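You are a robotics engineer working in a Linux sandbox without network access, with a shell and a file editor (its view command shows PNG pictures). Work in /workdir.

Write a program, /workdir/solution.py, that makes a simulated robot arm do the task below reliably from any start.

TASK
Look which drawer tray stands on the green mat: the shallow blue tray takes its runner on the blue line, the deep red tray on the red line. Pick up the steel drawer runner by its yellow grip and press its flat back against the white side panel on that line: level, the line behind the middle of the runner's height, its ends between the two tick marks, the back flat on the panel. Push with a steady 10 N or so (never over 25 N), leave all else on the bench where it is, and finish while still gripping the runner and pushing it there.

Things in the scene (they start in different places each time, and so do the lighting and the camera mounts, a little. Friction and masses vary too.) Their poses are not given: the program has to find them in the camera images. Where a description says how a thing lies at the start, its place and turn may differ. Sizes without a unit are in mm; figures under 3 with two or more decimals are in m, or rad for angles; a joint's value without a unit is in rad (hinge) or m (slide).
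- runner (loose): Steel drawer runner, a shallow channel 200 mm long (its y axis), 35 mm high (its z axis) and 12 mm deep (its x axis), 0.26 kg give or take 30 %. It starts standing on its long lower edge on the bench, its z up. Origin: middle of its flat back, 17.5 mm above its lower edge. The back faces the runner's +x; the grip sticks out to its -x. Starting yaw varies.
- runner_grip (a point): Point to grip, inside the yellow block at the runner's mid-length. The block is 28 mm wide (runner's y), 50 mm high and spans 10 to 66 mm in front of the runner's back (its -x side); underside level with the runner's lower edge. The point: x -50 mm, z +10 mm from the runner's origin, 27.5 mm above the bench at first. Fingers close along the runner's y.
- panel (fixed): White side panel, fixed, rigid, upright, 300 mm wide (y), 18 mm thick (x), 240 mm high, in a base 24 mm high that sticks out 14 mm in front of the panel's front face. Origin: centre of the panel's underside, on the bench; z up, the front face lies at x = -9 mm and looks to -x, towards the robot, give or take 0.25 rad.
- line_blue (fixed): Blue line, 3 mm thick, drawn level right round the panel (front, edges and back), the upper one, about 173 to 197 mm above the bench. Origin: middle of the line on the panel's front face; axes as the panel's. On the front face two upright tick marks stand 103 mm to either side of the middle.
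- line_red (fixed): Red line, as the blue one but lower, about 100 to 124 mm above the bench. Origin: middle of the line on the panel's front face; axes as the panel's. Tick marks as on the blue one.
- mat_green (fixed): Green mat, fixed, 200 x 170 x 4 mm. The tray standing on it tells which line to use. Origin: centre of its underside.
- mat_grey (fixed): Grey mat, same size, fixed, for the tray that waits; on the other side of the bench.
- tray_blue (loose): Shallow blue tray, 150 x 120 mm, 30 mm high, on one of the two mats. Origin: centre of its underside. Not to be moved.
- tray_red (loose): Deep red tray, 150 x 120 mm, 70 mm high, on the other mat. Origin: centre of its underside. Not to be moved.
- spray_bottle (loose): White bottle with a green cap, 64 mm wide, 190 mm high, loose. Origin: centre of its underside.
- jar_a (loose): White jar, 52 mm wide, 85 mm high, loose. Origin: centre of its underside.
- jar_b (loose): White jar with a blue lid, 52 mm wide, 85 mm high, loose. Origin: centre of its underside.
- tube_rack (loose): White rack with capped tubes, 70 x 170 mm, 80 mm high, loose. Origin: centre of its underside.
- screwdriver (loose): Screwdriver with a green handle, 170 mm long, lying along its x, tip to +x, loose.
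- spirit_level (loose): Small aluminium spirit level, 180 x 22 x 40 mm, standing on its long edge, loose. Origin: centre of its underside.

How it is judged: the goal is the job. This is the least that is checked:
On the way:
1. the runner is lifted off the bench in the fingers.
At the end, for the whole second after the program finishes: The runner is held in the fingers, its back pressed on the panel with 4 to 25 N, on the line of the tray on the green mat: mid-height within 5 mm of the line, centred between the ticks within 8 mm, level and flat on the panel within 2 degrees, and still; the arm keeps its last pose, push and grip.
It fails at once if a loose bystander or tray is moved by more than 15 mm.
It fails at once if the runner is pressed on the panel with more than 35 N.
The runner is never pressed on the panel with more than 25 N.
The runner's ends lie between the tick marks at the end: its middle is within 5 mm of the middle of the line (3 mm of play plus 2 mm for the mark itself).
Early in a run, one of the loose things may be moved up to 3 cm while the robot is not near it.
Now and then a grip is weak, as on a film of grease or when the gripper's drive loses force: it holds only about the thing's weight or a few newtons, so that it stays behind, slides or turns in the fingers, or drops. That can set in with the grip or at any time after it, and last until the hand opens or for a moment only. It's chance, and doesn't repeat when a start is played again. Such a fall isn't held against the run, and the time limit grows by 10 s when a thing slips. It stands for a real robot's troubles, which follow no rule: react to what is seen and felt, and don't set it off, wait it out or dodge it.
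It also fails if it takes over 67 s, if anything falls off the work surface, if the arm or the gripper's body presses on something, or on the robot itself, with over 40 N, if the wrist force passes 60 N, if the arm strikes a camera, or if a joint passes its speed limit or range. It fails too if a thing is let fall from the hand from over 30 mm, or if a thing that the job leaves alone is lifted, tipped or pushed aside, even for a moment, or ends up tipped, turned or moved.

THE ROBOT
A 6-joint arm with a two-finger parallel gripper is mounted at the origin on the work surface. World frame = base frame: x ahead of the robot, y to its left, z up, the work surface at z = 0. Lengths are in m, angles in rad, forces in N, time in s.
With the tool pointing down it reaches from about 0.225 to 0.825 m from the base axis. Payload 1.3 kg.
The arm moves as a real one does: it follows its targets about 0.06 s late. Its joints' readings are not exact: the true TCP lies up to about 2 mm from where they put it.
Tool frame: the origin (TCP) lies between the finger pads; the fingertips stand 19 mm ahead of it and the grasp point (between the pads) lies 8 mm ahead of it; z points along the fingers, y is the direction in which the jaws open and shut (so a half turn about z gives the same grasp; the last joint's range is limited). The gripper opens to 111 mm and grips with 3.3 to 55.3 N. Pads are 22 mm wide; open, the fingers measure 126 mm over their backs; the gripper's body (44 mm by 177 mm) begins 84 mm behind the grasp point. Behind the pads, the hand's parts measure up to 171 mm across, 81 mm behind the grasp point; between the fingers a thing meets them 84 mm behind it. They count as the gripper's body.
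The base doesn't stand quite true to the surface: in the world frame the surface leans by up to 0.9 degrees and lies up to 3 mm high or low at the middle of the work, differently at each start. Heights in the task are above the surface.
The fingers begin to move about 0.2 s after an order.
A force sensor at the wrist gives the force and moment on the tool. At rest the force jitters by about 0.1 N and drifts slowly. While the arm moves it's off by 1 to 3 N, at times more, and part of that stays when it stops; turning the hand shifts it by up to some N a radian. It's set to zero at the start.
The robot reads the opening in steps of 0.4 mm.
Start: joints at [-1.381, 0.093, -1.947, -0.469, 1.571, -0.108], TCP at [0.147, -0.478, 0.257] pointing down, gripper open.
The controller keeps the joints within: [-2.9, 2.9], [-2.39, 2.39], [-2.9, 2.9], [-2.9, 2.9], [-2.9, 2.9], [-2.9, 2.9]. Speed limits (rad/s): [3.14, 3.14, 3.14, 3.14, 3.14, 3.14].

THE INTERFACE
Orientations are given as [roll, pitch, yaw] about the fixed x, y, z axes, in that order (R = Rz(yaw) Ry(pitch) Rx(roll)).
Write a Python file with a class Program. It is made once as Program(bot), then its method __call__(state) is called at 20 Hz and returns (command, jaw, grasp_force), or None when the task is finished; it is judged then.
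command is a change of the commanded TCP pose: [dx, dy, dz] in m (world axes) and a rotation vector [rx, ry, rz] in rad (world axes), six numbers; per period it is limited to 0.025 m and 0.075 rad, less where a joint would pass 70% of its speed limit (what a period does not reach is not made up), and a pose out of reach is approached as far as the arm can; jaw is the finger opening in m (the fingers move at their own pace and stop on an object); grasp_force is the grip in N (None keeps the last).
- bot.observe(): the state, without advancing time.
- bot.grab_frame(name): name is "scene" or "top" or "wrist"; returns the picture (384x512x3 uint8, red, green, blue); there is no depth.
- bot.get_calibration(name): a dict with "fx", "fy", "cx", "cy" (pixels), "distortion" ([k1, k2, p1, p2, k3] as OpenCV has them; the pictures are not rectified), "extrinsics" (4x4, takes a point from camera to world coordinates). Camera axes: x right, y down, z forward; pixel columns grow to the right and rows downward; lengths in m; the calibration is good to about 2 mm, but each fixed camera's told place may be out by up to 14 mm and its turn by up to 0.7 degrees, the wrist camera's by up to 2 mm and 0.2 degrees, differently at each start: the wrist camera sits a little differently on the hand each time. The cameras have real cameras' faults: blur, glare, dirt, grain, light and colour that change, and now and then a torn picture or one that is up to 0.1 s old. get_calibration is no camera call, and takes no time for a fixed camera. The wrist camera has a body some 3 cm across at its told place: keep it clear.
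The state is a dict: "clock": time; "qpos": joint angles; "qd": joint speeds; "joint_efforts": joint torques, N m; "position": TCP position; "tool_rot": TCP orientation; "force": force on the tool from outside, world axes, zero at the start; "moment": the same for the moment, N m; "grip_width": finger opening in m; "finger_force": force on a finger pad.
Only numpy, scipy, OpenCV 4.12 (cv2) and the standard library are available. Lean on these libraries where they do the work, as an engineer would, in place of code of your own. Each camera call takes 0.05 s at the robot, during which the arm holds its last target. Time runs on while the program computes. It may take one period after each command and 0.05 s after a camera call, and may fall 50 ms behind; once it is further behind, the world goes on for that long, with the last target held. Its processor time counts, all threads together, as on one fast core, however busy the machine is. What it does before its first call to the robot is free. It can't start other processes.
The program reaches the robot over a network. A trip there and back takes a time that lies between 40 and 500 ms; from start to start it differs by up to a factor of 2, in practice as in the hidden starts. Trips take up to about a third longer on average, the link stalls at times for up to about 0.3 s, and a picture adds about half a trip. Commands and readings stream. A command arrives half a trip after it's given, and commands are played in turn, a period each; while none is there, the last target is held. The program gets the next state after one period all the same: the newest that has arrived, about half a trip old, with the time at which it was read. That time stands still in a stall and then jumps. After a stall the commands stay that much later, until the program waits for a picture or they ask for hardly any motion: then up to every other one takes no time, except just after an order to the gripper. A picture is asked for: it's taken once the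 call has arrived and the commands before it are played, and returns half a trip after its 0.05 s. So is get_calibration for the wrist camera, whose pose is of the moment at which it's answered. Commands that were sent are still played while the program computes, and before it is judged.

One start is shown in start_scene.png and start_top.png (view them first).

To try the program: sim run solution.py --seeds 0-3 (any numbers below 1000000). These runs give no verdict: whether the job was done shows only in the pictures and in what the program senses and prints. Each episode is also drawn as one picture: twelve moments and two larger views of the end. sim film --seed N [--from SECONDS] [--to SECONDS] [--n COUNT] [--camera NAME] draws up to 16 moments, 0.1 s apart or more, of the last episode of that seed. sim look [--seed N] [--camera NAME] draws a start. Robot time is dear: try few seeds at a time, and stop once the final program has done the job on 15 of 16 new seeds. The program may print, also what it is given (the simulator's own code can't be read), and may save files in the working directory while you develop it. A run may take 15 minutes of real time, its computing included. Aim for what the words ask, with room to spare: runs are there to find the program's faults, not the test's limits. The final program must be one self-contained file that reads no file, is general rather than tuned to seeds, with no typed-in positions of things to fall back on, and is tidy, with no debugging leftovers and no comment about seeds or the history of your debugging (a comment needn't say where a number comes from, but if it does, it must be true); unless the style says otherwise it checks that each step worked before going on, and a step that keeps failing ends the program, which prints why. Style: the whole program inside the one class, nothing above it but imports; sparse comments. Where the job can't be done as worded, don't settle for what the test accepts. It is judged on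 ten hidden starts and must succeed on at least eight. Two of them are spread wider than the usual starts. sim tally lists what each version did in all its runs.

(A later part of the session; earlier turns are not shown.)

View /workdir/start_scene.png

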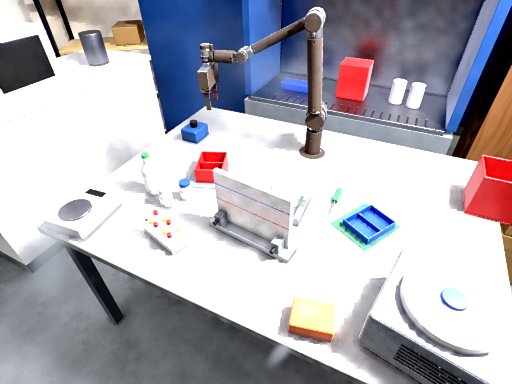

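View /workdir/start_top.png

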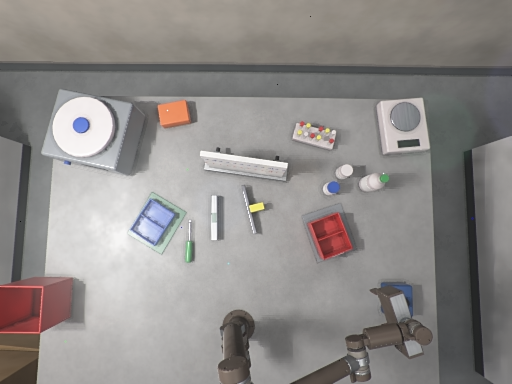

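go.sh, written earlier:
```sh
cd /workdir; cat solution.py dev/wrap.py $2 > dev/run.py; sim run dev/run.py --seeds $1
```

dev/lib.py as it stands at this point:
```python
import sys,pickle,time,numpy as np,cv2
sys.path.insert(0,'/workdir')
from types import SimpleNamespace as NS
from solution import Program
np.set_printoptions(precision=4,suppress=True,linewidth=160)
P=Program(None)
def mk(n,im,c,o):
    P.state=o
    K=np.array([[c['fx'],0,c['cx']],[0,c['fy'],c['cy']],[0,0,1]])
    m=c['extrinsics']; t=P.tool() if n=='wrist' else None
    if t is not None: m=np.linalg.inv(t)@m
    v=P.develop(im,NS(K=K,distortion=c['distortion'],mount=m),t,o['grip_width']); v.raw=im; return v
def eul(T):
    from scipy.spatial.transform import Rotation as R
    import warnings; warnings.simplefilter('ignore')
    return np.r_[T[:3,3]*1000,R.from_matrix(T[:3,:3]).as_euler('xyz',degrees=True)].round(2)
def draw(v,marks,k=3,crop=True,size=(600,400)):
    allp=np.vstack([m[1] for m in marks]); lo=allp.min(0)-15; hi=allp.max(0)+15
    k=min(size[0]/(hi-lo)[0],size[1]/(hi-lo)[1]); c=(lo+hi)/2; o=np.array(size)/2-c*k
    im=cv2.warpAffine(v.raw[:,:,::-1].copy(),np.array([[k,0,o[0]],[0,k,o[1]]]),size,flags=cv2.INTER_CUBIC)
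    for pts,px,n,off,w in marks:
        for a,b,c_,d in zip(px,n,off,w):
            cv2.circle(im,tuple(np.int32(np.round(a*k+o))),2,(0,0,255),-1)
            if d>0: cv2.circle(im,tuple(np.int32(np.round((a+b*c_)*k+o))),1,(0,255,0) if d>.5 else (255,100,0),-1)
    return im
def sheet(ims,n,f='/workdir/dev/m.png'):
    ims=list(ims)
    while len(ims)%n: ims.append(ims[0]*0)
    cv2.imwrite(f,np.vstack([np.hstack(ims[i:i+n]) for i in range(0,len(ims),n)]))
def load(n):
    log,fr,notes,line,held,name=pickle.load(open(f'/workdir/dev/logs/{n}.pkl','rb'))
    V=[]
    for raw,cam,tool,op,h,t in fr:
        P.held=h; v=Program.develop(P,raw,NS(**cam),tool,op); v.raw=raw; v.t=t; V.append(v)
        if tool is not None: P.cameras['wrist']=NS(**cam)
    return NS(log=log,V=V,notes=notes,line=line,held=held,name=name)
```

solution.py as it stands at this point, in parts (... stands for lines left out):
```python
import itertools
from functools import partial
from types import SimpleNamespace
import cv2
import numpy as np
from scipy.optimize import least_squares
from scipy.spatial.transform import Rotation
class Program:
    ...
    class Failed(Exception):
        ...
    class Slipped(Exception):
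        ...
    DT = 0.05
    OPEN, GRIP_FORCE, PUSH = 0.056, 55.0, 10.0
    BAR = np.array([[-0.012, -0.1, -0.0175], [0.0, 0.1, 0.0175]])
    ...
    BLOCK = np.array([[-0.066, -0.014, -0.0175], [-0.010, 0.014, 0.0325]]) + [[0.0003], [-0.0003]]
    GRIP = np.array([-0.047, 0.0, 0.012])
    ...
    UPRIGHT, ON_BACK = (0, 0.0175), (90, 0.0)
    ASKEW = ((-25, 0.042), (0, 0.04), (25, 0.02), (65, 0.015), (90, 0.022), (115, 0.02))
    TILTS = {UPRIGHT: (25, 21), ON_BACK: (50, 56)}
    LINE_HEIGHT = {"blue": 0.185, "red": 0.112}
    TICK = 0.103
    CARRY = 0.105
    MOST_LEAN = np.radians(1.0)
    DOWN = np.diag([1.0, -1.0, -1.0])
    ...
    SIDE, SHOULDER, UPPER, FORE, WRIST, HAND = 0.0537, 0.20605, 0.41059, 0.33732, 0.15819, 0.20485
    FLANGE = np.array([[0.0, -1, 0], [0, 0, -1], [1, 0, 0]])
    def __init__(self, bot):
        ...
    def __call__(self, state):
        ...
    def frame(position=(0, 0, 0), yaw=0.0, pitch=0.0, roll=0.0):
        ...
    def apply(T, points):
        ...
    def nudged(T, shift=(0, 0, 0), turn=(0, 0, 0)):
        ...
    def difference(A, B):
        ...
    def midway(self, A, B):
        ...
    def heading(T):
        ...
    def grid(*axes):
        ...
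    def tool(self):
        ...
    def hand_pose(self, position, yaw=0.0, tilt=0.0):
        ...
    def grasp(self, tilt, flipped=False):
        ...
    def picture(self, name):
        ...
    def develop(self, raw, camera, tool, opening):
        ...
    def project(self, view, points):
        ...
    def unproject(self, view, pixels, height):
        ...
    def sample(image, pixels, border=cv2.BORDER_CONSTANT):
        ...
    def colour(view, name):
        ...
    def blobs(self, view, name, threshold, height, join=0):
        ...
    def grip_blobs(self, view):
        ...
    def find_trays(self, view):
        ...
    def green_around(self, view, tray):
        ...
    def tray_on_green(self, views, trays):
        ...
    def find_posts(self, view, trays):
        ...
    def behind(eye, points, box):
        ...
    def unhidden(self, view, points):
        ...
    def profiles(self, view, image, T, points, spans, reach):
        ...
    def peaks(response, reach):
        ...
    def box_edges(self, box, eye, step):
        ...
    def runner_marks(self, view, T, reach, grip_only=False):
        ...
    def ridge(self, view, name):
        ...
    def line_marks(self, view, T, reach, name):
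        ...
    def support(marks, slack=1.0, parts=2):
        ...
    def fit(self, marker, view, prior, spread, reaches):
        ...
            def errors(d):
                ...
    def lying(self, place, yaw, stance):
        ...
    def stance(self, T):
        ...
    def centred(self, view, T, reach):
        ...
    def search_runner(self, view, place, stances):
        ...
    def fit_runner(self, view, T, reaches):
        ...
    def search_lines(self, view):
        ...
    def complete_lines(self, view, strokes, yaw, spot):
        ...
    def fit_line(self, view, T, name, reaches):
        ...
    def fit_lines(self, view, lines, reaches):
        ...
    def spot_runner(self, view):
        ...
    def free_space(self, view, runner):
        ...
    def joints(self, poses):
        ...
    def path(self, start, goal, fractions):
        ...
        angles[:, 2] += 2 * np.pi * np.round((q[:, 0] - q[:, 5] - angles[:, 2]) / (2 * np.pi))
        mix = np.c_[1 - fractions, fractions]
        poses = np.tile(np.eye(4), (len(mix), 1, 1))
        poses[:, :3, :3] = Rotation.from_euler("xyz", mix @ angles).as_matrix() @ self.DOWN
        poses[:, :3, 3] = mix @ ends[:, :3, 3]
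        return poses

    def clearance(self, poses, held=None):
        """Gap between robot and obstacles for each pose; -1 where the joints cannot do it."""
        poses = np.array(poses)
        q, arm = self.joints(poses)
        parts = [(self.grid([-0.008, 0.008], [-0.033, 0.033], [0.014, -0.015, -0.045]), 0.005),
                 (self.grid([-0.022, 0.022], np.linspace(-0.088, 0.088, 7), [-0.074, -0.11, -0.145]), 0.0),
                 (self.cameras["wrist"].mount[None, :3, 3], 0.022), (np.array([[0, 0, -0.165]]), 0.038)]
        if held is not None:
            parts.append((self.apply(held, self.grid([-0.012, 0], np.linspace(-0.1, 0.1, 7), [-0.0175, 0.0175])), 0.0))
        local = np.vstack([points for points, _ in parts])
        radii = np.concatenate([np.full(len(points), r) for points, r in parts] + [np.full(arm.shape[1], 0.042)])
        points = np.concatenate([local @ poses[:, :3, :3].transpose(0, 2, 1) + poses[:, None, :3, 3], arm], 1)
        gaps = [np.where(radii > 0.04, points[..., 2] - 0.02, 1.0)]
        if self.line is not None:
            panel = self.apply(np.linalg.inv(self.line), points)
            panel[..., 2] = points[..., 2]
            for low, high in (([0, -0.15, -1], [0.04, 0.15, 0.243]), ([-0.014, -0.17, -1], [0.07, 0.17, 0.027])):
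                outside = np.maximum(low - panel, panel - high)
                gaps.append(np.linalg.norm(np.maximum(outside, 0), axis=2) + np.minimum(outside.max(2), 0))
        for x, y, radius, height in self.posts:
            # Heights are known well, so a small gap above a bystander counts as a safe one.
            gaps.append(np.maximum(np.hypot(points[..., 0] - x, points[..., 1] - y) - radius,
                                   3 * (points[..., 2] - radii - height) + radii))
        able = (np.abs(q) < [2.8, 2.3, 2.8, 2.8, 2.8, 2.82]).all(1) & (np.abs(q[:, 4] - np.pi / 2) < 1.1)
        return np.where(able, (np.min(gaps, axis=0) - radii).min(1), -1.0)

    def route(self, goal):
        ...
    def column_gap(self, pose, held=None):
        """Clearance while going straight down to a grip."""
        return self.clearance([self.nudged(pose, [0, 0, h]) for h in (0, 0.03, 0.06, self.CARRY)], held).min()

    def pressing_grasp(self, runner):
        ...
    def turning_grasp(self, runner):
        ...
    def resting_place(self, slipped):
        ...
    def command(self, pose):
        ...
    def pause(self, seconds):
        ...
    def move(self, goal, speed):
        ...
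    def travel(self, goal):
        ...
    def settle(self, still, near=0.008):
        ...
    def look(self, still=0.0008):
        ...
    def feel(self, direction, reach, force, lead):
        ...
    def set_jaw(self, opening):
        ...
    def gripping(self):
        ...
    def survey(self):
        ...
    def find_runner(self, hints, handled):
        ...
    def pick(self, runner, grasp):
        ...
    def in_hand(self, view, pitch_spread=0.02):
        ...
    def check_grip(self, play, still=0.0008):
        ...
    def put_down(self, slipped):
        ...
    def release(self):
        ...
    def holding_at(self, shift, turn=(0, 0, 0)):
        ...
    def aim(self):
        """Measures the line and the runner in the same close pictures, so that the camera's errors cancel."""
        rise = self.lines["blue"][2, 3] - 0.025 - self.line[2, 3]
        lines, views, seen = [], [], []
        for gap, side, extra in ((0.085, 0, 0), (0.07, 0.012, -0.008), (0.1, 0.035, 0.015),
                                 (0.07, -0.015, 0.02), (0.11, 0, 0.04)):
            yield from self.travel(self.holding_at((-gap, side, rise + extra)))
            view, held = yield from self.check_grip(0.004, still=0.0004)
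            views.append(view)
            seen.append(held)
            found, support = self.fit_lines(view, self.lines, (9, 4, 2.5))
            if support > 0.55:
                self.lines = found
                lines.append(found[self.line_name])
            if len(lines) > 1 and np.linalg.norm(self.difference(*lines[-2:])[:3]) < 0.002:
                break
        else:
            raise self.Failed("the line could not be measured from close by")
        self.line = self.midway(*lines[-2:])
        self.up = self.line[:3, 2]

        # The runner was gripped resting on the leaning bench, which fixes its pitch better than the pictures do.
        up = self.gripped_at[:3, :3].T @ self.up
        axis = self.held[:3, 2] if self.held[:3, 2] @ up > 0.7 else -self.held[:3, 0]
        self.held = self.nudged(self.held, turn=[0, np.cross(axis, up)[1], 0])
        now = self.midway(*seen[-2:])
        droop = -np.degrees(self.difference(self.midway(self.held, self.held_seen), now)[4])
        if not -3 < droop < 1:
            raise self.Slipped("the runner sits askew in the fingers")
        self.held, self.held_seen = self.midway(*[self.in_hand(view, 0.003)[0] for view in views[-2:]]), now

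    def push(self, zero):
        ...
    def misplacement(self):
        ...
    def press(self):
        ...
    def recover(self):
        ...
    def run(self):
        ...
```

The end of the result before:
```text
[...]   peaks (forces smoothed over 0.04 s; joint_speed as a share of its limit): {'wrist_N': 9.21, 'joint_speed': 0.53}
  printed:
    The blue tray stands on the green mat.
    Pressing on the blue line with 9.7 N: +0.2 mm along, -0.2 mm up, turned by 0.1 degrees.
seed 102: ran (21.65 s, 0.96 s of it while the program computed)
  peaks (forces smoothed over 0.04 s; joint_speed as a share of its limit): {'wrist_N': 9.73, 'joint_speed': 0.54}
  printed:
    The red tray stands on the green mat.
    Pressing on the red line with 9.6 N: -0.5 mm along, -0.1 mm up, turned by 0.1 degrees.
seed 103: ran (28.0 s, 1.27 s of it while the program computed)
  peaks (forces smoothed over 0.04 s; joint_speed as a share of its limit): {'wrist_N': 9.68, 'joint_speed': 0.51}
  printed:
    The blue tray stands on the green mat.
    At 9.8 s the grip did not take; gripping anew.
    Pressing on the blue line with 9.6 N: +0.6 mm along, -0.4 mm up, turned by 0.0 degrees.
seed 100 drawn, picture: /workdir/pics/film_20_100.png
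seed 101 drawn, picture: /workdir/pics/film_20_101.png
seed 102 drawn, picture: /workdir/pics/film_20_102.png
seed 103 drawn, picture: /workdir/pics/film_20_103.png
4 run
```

```bash
cd /workdir; cat > dev/ends.py <<'E'
import sys,glob,cv2,numpy as np
ims=[]
for s in sys.argv[1:]:
    f=max(glob.glob(f'/workdir/pics/film_*_{s}.png'),key=lambda f:int(f.split('_')[1])); im=cv2.imread(f)
    a=cv2.resize(im[835:935,40:500],None,fx=2.4,fy=2.4,interpolation=cv2.INTER_CUBIC); b=im[790:1030,690:1110]
    row=np.hstack([a,b]); cv2.putText(row,s,(5,25),0,.8,(255,0,255),2); ims.append(row)
cv2.imwrite('/workdir/dev/m.png',np.vstack(ims))
E
sim run solution.py --seeds 104-107 | grep -v drawn; python3 dev/ends.py 100 101 102 103 104 105 106 107
```

View /workdir/dev/m.png

```text
seed 104: ran (20.92 s, 0.96 s of it while the program computed)
  peaks (forces smoothed over 0.04 s; joint_speed as a share of its limit): {'wrist_N': 9.4, 'joint_speed': 0.56}
  printed:
    The blue tray stands on the green mat.
    Pressing on the blue line with 9.6 N: -0.3 mm along, +0.6 mm up, turned by 0.2 degrees.
seed 105: ran (21.07 s, 0.95 s of it while the program computed)
  peaks (forces smoothed over 0.04 s; joint_speed as a share of its limit): {'wrist_N': 9.68, 'joint_speed': 0.53}
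  printed:
    The blue tray stands on the green mat.
    Pressing on the blue line with 9.9 N: +0.5 mm along, +0.1 mm up, turned by 0.1 degrees.
seed 106: ran (35.61 s, 0.97 s of it while the program computed)
  peaks (forces smoothed over 0.04 s; joint_speed as a share of its limit): {'wrist_N': 9.66, 'joint_speed': 0.52}
  printed:
    The red tray stands on the green mat.
    Pressing on the red line with 9.3 N: -0.4 mm along, -0.8 mm up, turned by 0.0 degrees.
seed 107: ran (49.84 s, 1.32 s of it while the program computed)
  peaks (forces smoothed over 0.04 s; joint_speed as a share of its limit): {'wrist_N': 9.24, 'joint_speed': 0.57}
  printed:
    The red tray stands on the green mat.
    At 25.3 s the runner has shifted in the fingers; gripping anew.
    Pressing on the red line with 9.4 N: -0.0 mm along, +0.2 mm up, turned by 0.1 degrees.
4 run
```

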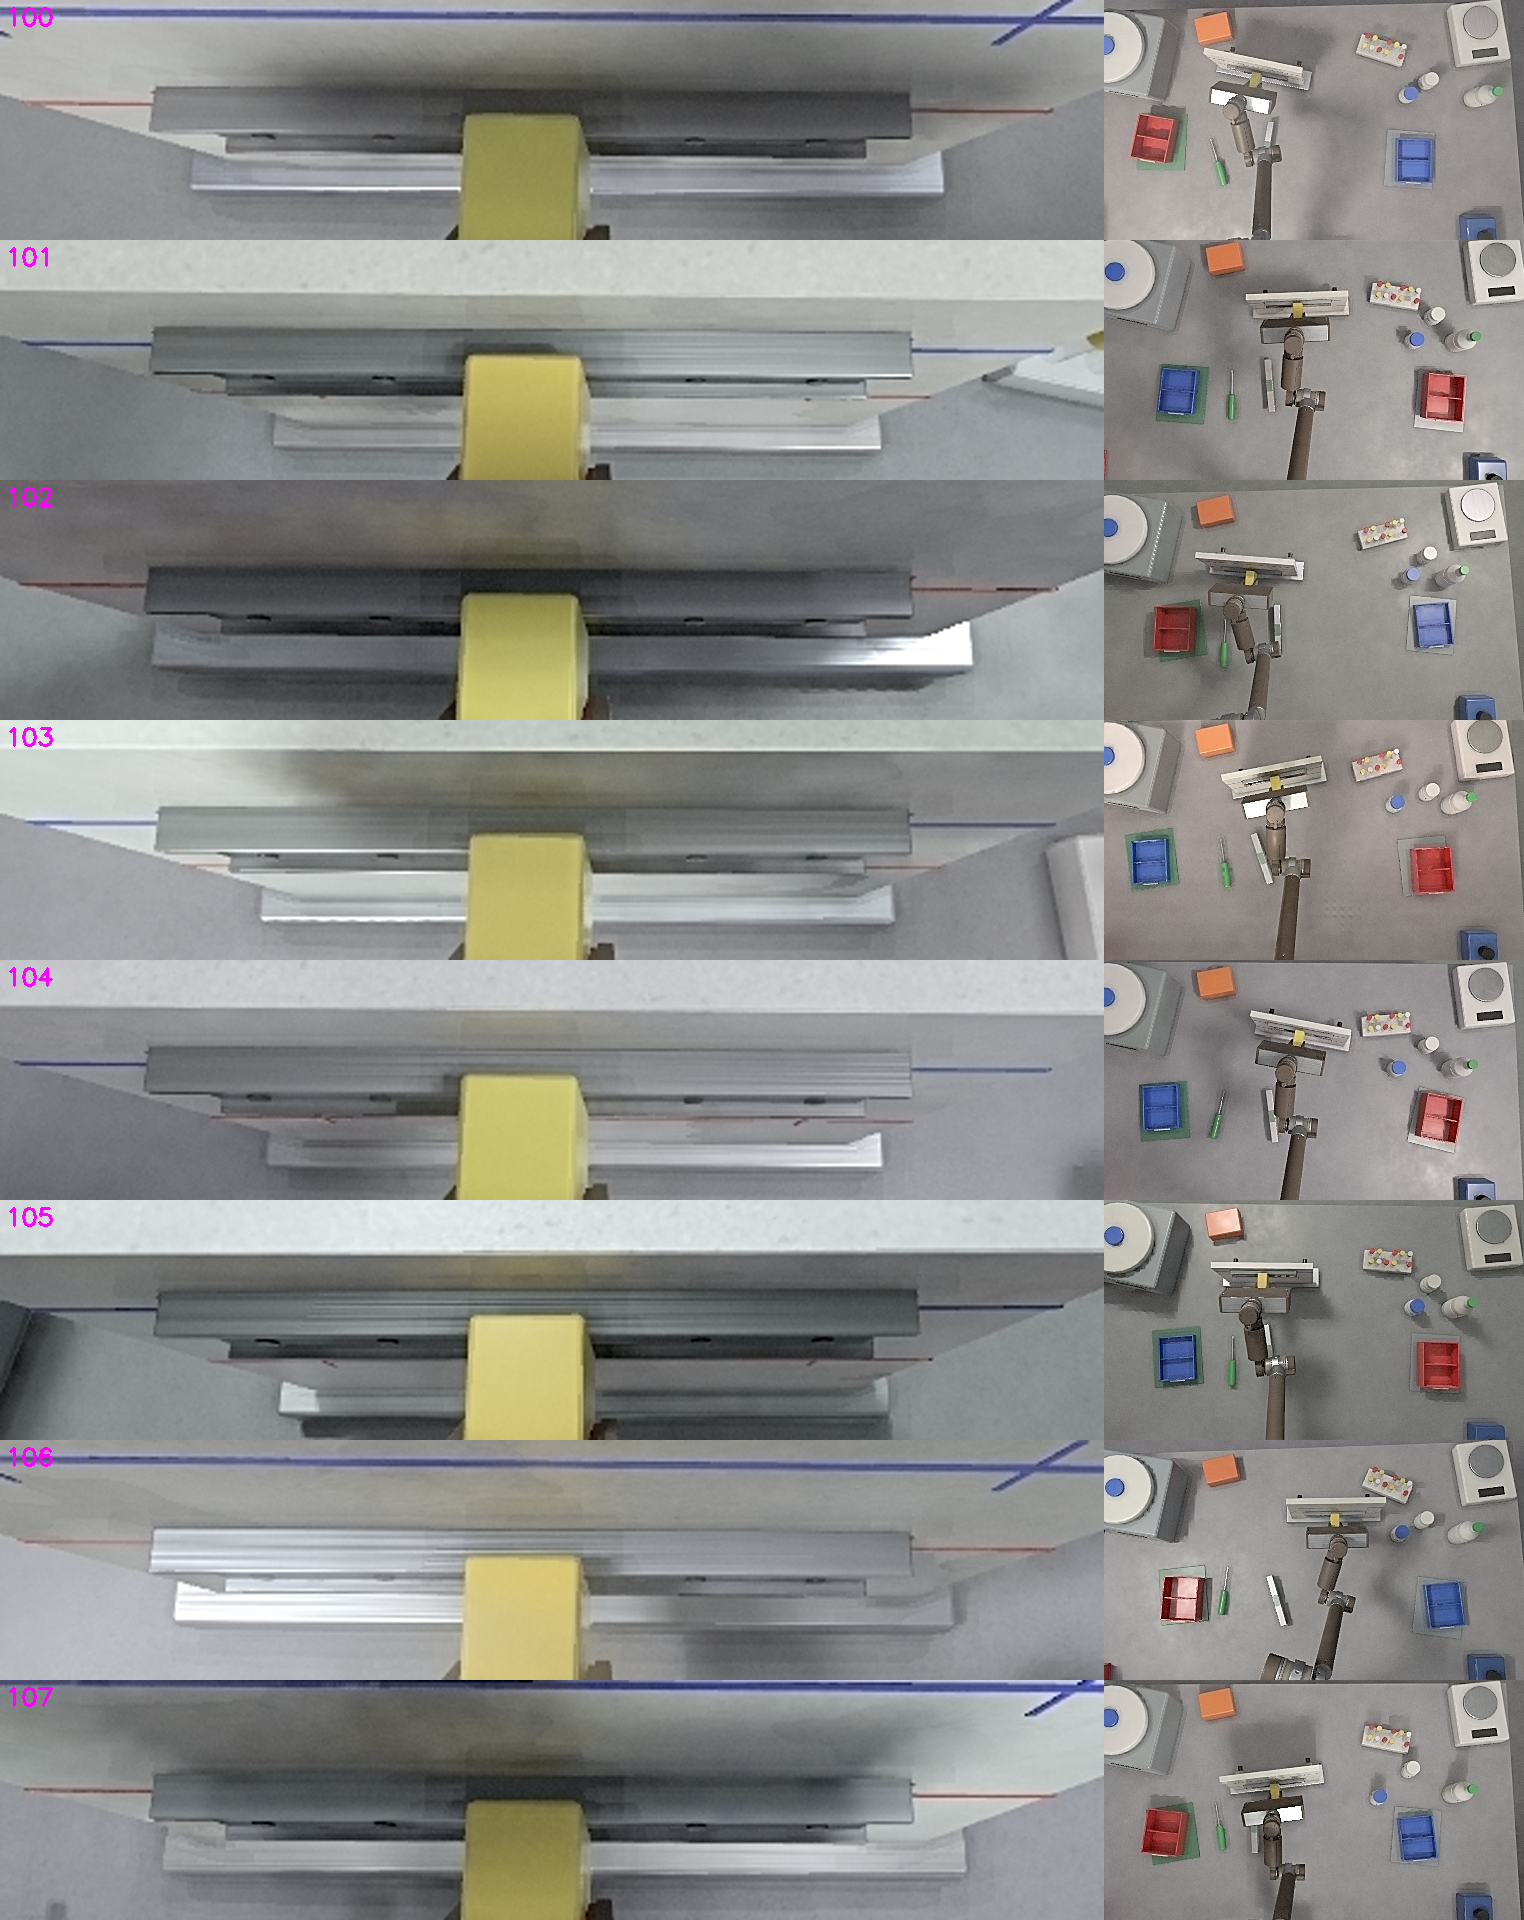

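```bash
cd /workdir; sim film --seed 107 --from 19 --to 34 --n 16 --camera wrist; sim run solution.py --seeds 108-111 | grep -v drawn; sim run solution.py --seeds 112-115 | grep -v drawn; python3 dev/ends.py 108 109 110 111 112 113 114 115; ls -t pics | head -12
```

View /workdir/dev/m.png

```text
picture: /workdir/pics/part_0_107.png
seed 108: ran (41.82 s, 1.29 s of it while the program computed)
  peaks (forces smoothed over 0.04 s; joint_speed as a share of its limit): {'wrist_N': 9.75, 'joint_speed': 0.48}
  printed:
    The red tray stands on the green mat.
    At 16.1 s the runner has shifted in the fingers; gripping anew.
    Pressing on the red line with 9.6 N: +0.3 mm along, -0.3 mm up, turned by 0.1 degrees.
seed 109: ran (14.13 s, 0.76 s of it while the program computed)
  peaks (forces smoothed over 0.04 s; joint_speed as a share of its limit): {'wrist_N': 3.71, 'joint_speed': 0.48}
  printed:
    The red tray stands on the green mat.
    Stopped at 12.7 s: no clear way to the next pose
seed 110: ran (34.88 s, 1.0 s of it while the program computed)
  peaks (forces smoothed over 0.04 s; joint_speed as a share of its limit): {'wrist_N': 9.59, 'joint_speed': 0.55}
  printed:
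    The red tray stands on the green mat.
    Pressing on the red line with 9.6 N: +0.5 mm along, -0.1 mm up, turned by 0.1 degrees.
seed 111: ran (20.53 s, 1.0 s of it while the program computed)
  peaks (forces smoothed over 0.04 s; joint_speed as a share of its limit): {'wrist_N': 9.4, 'joint_speed': 0.49}
  printed:
    The red tray stands on the green mat.
    Pressing on the red line with 9.4 N: -0.6 mm along, -0.5 mm up, turned by 0.1 degrees.
4 run
seed 112: ran (26.77 s, 1.09 s of it while the program computed)
  peaks (forces smoothed over 0.04 s; joint_speed as a share of its limit): {'wrist_N': 9.76, 'joint_speed': 0.53}
  printed:
    The red tray stands on the green mat.
    Pressing on the red line with 9.4 N: -1.1 mm along, -0.1 mm up, turned by 0.1 degrees.
seed 113: ran (21.27 s, 1.0 s of it while the program computed)
  peaks (forces smoothed over 0.04 s; joint_speed as a share of its limit): {'wrist_N': 9.56, 'joint_speed': 0.47}
  printed:
    The red tray stands on the green mat.
    Pressing on the red line with 9.6 N: +0.2 mm along, -0.3 mm up, turned by 0.0 degrees.
seed 114: ran (34.87 s, 0.99 s of it while the program computed)
  peaks (forces smoothed over 0.04 s; joint_speed as a share of its limit): {'wrist_N': 9.56, 'joint_speed': 0.48}
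  printed:
    The red tray stands on the green mat.
    Pressing on the red line with 9.7 N: -0.1 mm along, -0.6 mm up, turned by 0.1 degrees.
seed 115: ran (29.17 s, 1.37 s of it while the program computed)
  peaks (forces smoothed over 0.04 s; joint_speed as a share of its limit): {'wrist_N': 9.6, 'joint_speed': 0.55}
  printed:
    The blue tray stands on the green mat.
    At 10.4 s the grip did not take; gripping anew.
    Pressing on the blue line with 9.4 N: +0.2 mm along, -0.6 mm up, turned by 0.1 degrees.
4 run
film_32_115.png
film_32_114.png
film_32_113.png
film_32_112.png
film_28_111.png
film_28_110.png
film_28_109.png
film_28_108.png
part_0_107.png
film_24_107.png
film_24_106.png
film_24_105.png
```

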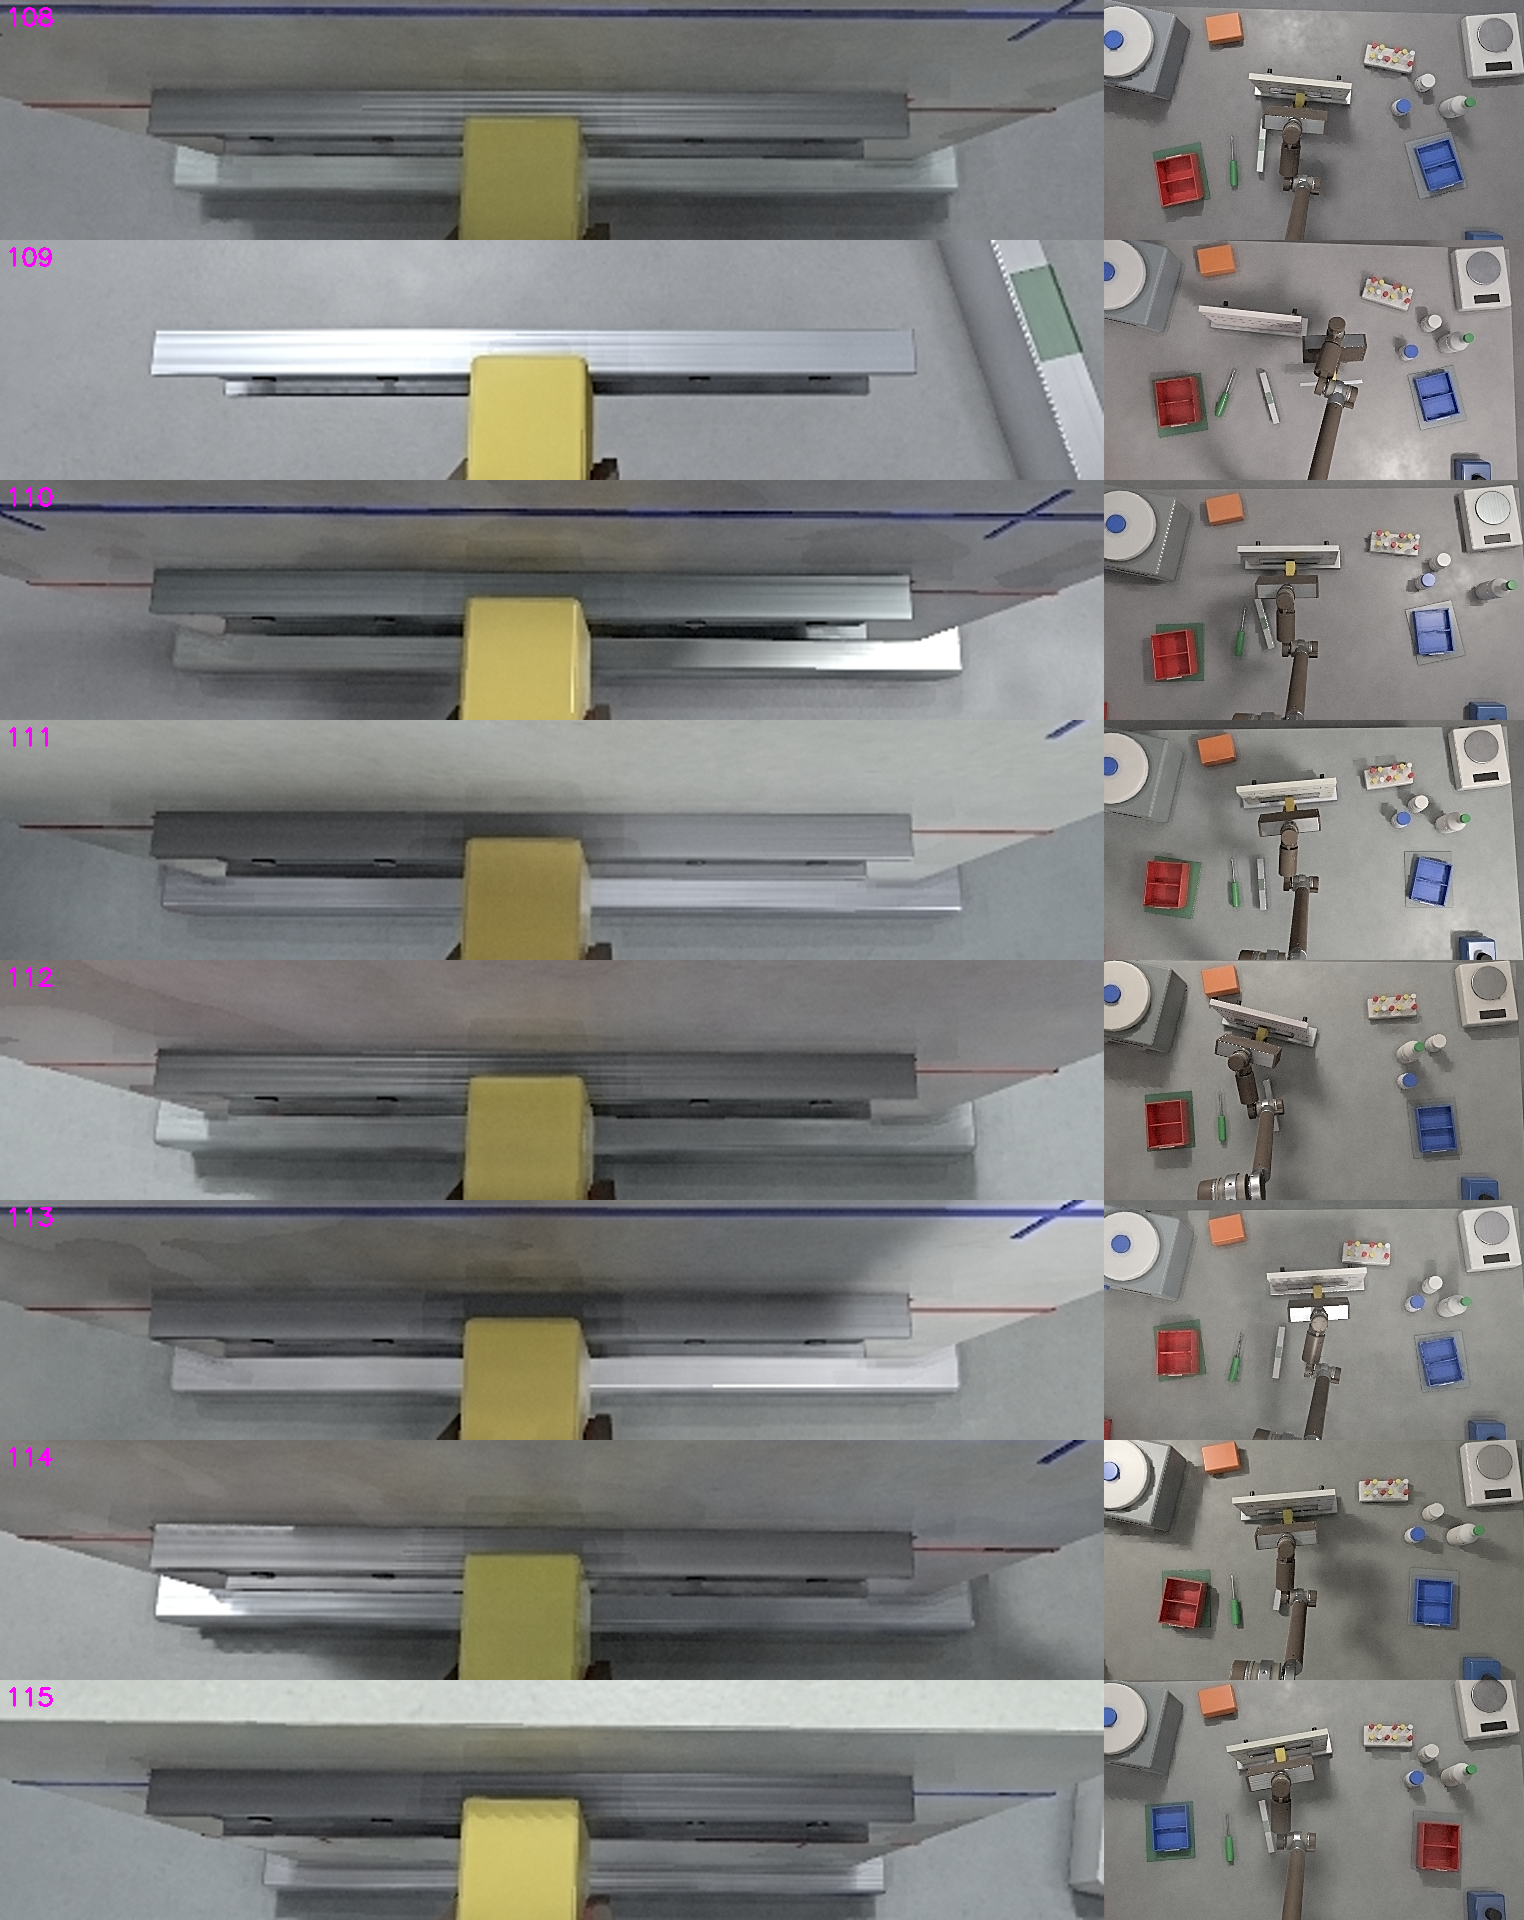

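View /workdir/pics/part_0_107.png

```bash
cd /workdir; sim film --seed 108 --from 10 --to 25 --n 16 --camera wrist; cat > dev/stress.py <<'E'
from lib import *
from collections import Counter
L=load(3); v=L.V[3]; P.cameras['wrist']=NS(mount=np.linalg.inv(v.tool)@v.pose); top=L.V[0]
rng=np.random.default_rng(int(sys.argv[1])); C=Counter(); worst=[]
def go(goal):
    for s in P.route(goal):
        ps=[P.target]
        for c in P.move(s,.45):
            ps.append(P.target); assert np.linalg.norm(c[0][:3])<.025 and np.linalg.norm(c[0][3:])<.075,c
        ps=np.array(ps); q=P.joints(ps)[0]; assert np.abs(np.diff(q,axis=0)).max()<.05*2.15, np.abs(np.diff(q,axis=0)).max()
        worst.append(P.clearance(ps,P.held).min())
def overhead(hint):
    x,y,_=hint+[-.02,0,0]-max((hint-P.line[:3,3])@P.line[:3,0]+.1,0)*P.line[:3,0]
    go(P.hand_pose((max(x,.3),y,.29),np.arctan2(y,x),.15))
def job(r):
    global stage
    for k in range(3):
        stage='grasp'; g=P.pressing_grasp(r); gr=P.turning_grasp(r) if g is None else g
        stage='hover'; go(P.nudged(r@gr,[0,0,.085])); P.held=np.linalg.inv(gr); P.target=P.nudged(r@gr,[0,0,.105])
        if g is not None: break
        stage='place'; r=P.resting_place(False); stage='carry'; go(P.nudged(r@gr,[0,0,.105])); P.held=None; P.target=P.nudged(r@gr,[0,0,.085]); C['regrip']+=1
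    stage='aim'; go(P.holding_at((-.085,0,.16-P.line[2,3]))); stage='aim2'; go(P.holding_at((-.07,.012,.152-P.line[2,3])))
    stage='press'; assert P.clearance([P.holding_at((0,0,0))])[0]>.005
for i in range(int(sys.argv[2])):
    P.line=P.frame((rng.uniform(.54,.73),rng.uniform(-.12,.24),rng.choice([.1,.124,.173,.197])),rng.uniform(-.3,.3)); P.held=None
    P.posts=np.array([[rng.uniform(.48,.66),rng.uniform(-.6,-.44),.045,.19],[rng.uniform(.5,.68),rng.uniform(-.45,-.3),.036,.085]]+[[x,-.31,.01,.075] for x in (.3,.34,.38,.42,.46)])
    busy=np.zeros((384,512),np.uint8); ly=rng.uniform(0,.14)
    for poly in [P.apply(P.line,P.grid([-.02,.07],[-.18,.18],[0]))*[1,1,0],P.grid([.33,.51],[ly-.02,ly+.02],[0]),P.grid([.28,.5],[.17,.6],[0]),P.grid([.28,.7],[-.6,-.3],[0])]:
        cv2.fillConvexPoly(busy,cv2.convexHull(np.int32(P.project(top,poly))),1)
    P.bench=top,cv2.distanceTransform(1-busy,cv2.DIST_L2,5)*np.float32(top.pose[2,3]/top.K[0,0])
    while 1:
        r=P.lying((rng.uniform(.38,.66),rng.uniform(-.3,.08)),rng.uniform(-np.pi,np.pi),P.UPRIGHT)
        w=P.apply(r,np.vstack([P.grid([-.012,0],np.linspace(-.1,.1,9),[0]),P.grid([-.066],[-.014,.014],[0])])); l=P.apply(np.linalg.inv(P.line),w)
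        if ((l[:,0]<-.04)|(abs(l[:,1])>.2)).all() and all(np.hypot(*(w[:,:2]-p[:2]).T).min()>p[2]+.015 for p in P.posts): break
    P.target=P.hand_pose((.39,.03,.3),0,.75); part='first'
    try:
        stage='overhead'; overhead(P.apply(r,P.GRIP)); job(r); C['ok']+=1
        part='slip'; stage='place'; pl=P.resting_place(True); h=pl@np.linalg.inv(P.held); stage='carry'; go(P.nudged(h,[0,0,.105])); P.held=None; P.target=P.nudged(h,[0,0,.085])
        stage='overhead'; overhead(pl[:3,3]); job(P.lying(pl[:2,3]-[.03,0],P.heading(pl),[P.UPRIGHT,P.ON_BACK][i%2])); C['ok2']+=1
        part='drop'; P.held=None; r=P.line@P.frame((-rng.uniform(.04,.12),0,0)); stage='overhead'; overhead(r[:3,3]); job(P.lying(r[:2,3],P.heading(r)+rng.uniform(-.2,.2),[P.UPRIGHT,P.ON_BACK][i%2])); C['ok3']+=1
    except (P.Failed,AssertionError) as e:
        C[part,stage,str(e)[:30]]+=1
        if len(sys.argv)>3: print(part,stage,e,eul(P.line)[[0,1,2,5]],eul(r)[[0,1,5]],i%2)
print(*C.items(),sep='\n'); print(np.percentile(worst,[0,1,5,20]))
E
cd dev; time python3 stress.py 0 500
```

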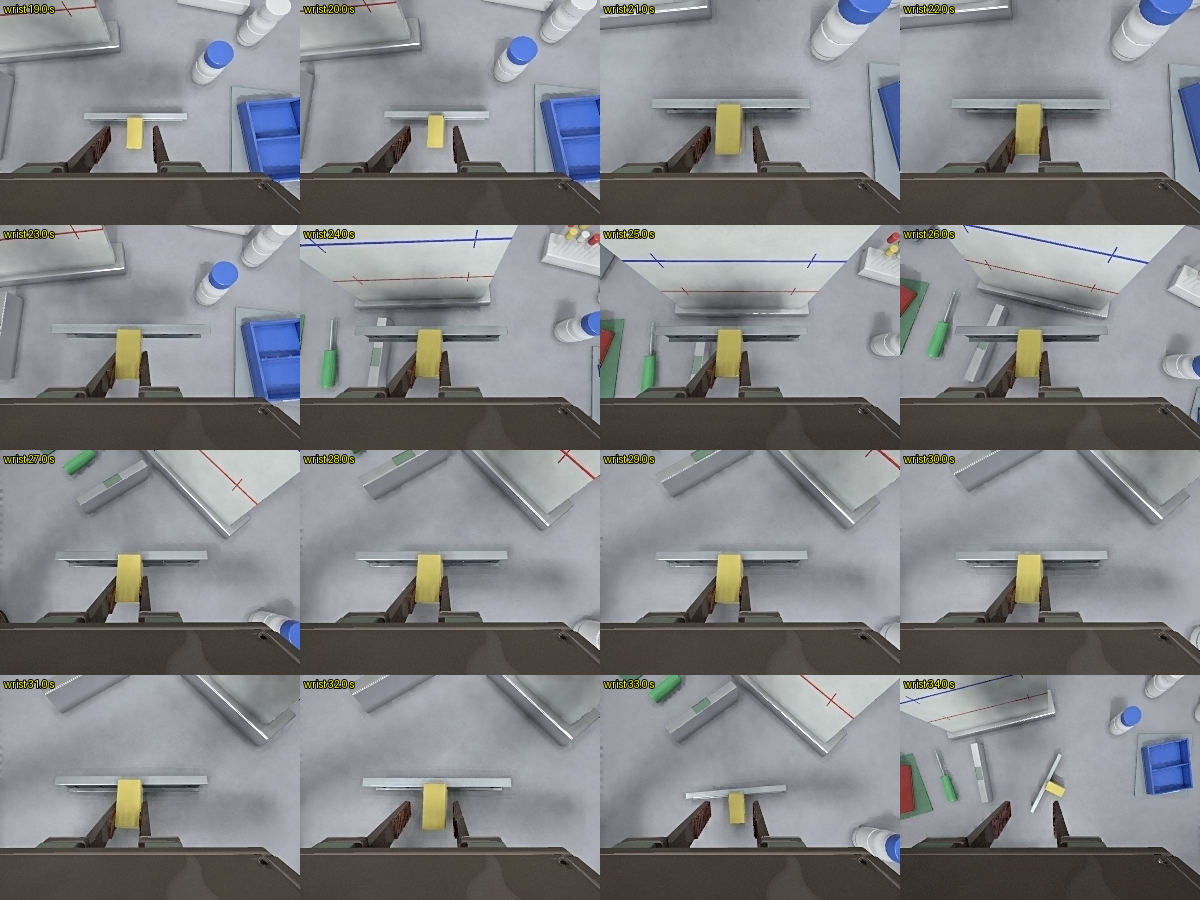

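```text
picture: /workdir/pics/part_1_108.png
('ok', 498)
('ok2', 488)
('ok3', 488)
('regrip', 386)
(('slip', 'aim', 'no clear way to the next pose'), 10)
(('first', 'grasp', 'the runner lies where the hand'), 2)
[0.0053 0.0197 0.0343 0.0617]

real	0m58.894s
user	0m59.288s
sys	0m0.103s
```

View /workdir/pics/part_1_108.png

```bash
cd /workdir; cat > dev/dbg.py <<'E'
    def route(s,goal):
        print('route',s.joints(np.array([s.target,goal]))[0].round(3).tolist(),s.clearance([s.target,goal],s.held)*1000)
        return super().route(goal)
E
bash dev/go.sh 109 dev/dbg.py
```

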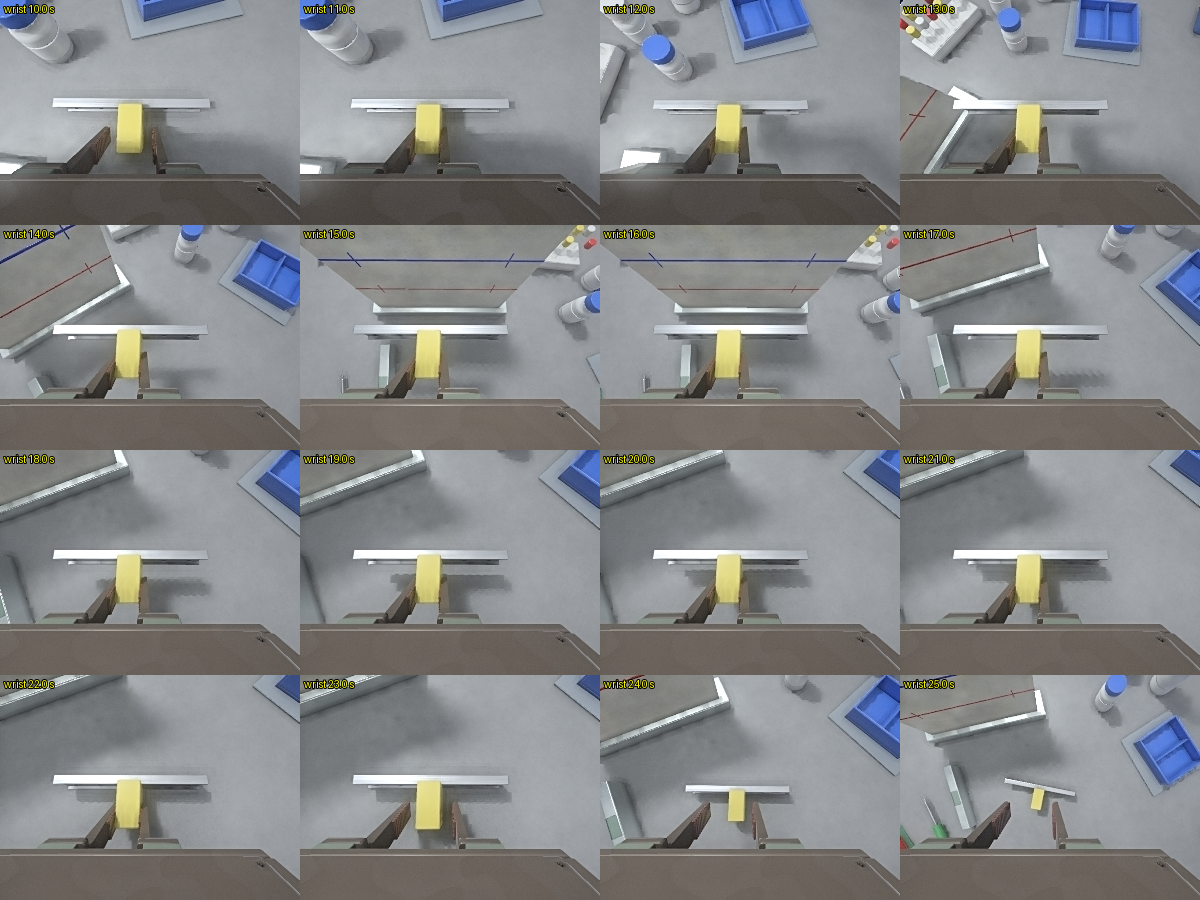

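```text
seed 109: ran (14.02 s, 0.63 s of it while the program computed)
  peaks (forces smoothed over 0.04 s; joint_speed as a share of its limit): {'wrist_N': 3.68, 'joint_speed': 0.48}
  printed:
    The red tray stands on the green mat.
    route [[-0.108, -0.204, -2.666, -1.668, 1.637, -0.077], [-0.406, -0.025, -2.049, -0.601, 1.589, -0.118]] [206.11 148.14]
    route [[-0.406, -0.025, -2.049, -0.601, 1.589, -0.118], [-0.303, 0.409, -1.841, -0.28, 1.432, 2.817]] [148.14  54.45]
    route [[-0.301, 0.378, -1.815, -0.221, 1.434, 2.821], [0.219, 0.332, -2.378, -1.572, 1.445, 0.279]] [-1000.    85.]
    Stopped at 12.6 s: no clear way to the next pose
    log 15
seed 109 drawn, picture: /workdir/pics/film_33_109.png
1 run
```

```bash
cd /workdir; python3 - <<'E'
s=open('solution.py').read()
def rep(a,b):
    global s
    assert a in s,a
    s=s.replace(a,b)
rep("def clearance(self, poses, held=None):","def clearance(self, poses, held=None, spare=0.0):")
rep("-1 where the joints cannot do it.","-1 where the joints cannot do it with range to spare.")
rep('''        able = (np.abs(q) < [2.8, 2.3, 2.8, 2.8, 2.8, 2.82]).all(1) & (np.abs(q[:, 4] - np.pi / 2) < 1.1)
''','''        able = (np.abs(q) + spare < [2.8, 2.3, 2.83, 2.87, 2.8, 2.87]).all(1)
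        able &= np.abs(q[:, 4] - np.pi / 2) + spare < 1.1
''')
rep('''        """Clearance while going straight down to a grip."""
        return self.clearance([self.nudged(pose, [0, 0, h]) for h in (0, 0.03, 0.06, self.CARRY)], held).min()
''','''        """Clearance while going straight down to a grip, with joint range left for correcting it."""
        return self.clearance([self.nudged(pose, [0, 0, h]) for h in (0, 0.03, 0.06, self.CARRY)], held, 0.07).min()
''')
rep('''                                 (0.07, -0.015, 0.02), (0.11, 0, 0.04)):
            yield from self.travel(self.holding_at((-gap, side, rise + extra)))
''','''                                 (0.07, -0.015, 0.02), (0.11, 0, 0.04), (0.055, 0, -0.035), (0.048, 0.012, -0.04)):
            pose = self.holding_at((-gap, side, rise + extra))
            if self.clearance([pose], self.held, 0.03)[0] < 0.02:
                continue
            yield from self.travel(pose)
''')
open('solution.py','w').write(s)
t=open('dev/stress.py').read()
t=t.replace("P.held=np.linalg.inv(gr); P.target","r=P.nudged(r,rng.uniform(-1,1,3)*[.006,.006,.004],[0,0,rng.uniform(-.02,.02)]); P.held=np.linalg.inv(gr); P.target")
t=t.replace("    stage='aim'; go(P.holding_at((-.085,0,.16-P.line[2,3]))); stage='aim2'; go(P.holding_at((-.07,.012,.152-P.line[2,3])))","""    stage='aim'; ps=[P.holding_at((-g,s,.16+e-P.line[2,3])) for g,s,e in ((0.085, 0, 0), (0.07, 0.012, -0.008), (0.1, 0.035, 0.015),(0.07, -0.015, 0.02), (0.11, 0, 0.04), (0.055, 0, -0.035), (0.048, 0.012, -0.04))]
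    ps=[p for p in ps if P.clearance([p],P.held,.03)[0]>=.02]; assert len(ps)>1; go(ps[0]); go(ps[1])""")
open('dev/stress.py','w').write(t)
E
awk 'length>120' solution.py; cd dev; for k in 1 2 3 4; do OMP_NUM_THREADS=1 python3 stress.py $k 500 v > s$k.txt & done; wait; cat s?.txt
```

```text
slip aim  [550.62  18.81 197.     2.08] [ 380.77 -160.98 -158.97] 1
first grasp the runner lies where the hand cannot get at it [637.56 -26.14 173.    -3.73] [ 490.24 -247.87   20.15] 1
slip aim  [546.49 -54.84 100.    -7.3 ] [ 422.27 -223.79   53.27] 1
slip aim  [547.65  36.59 124.     5.28] [ 511.24 -286.9   164.04] 1
slip aim  [542.84  32.78 197.     0.1 ] [ 582.84 -288.48 -154.23] 1
('regrip', 439)
('ok', 499)
('ok2', 495)
('ok3', 495)
(('slip', 'aim', ''), 4)
(('first', 'grasp', 'the runner lies where the hand'), 1)
[0.0064 0.0206 0.0344 0.0593]
slip aim  [549.78   6.39 124.    -0.59] [ 473.58 -286.42  -95.08] 1
slip aim  [544.44 -37.97 124.     1.16] [ 383.72 -200.77  136.31] 1
first grasp the runner lies where the hand cannot get at it [588.83  38.39 173.     2.7 ] [ 523.39 -280.45  -20.45] 0
slip aim  [540.13 -92.15 100.   -11.84] [421.69  41.57  93.5 ] 1
('ok', 499)
('ok2', 496)
('ok3', 496)
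('regrip', 422)
(('slip', 'aim', ''), 3)
(('first', 'grasp', 'the runner lies where the hand'), 1)
[0.0012 0.0212 0.0339 0.061 ]
slip aim  [540.03  43.13 173.     5.8 ] [ 408.27 -181.95 -110.86] 1
first grasp the runner lies where the hand cannot get at it [729.22  66.38 100.    -6.06] [ 475.54 -276.87   82.77] 0
first grasp the runner lies where the hand cannot get at it [685.13 155.45 124.    12.9 ] [ 512.52 -254.26   88.45] 0
('ok', 498)
('ok2', 497)
('ok3', 497)
('regrip', 434)
(('slip', 'aim', ''), 1)
(('first', 'grasp', 'the runner lies where the hand'), 2)
[0.0035 0.0186 0.0335 0.059 ]
first grasp the runner lies where the hand cannot get at it [ 700.28 -105.97  124.     10.08] [ 472.85 -271.54   79.27] 0
first grasp the runner lies where the hand cannot get at it [558.62 116.17 100.    15.36] [ 511.92 -271.88   -6.04] 0
slip aim  [545.24 -45.17 100.    -9.88] [388.53 -22.84  50.39] 1
slip aim  [544.21 -57.3  124.    -3.2 ] [394.4  -16.57 -67.31] 1
('ok', 498)
('ok2', 496)
('ok3', 496)
('regrip', 444)
(('first', 'grasp', 'the runner lies where the hand'), 2)
(('slip', 'aim', ''), 2)
[0.0061 0.0211 0.0334 0.0601]
```

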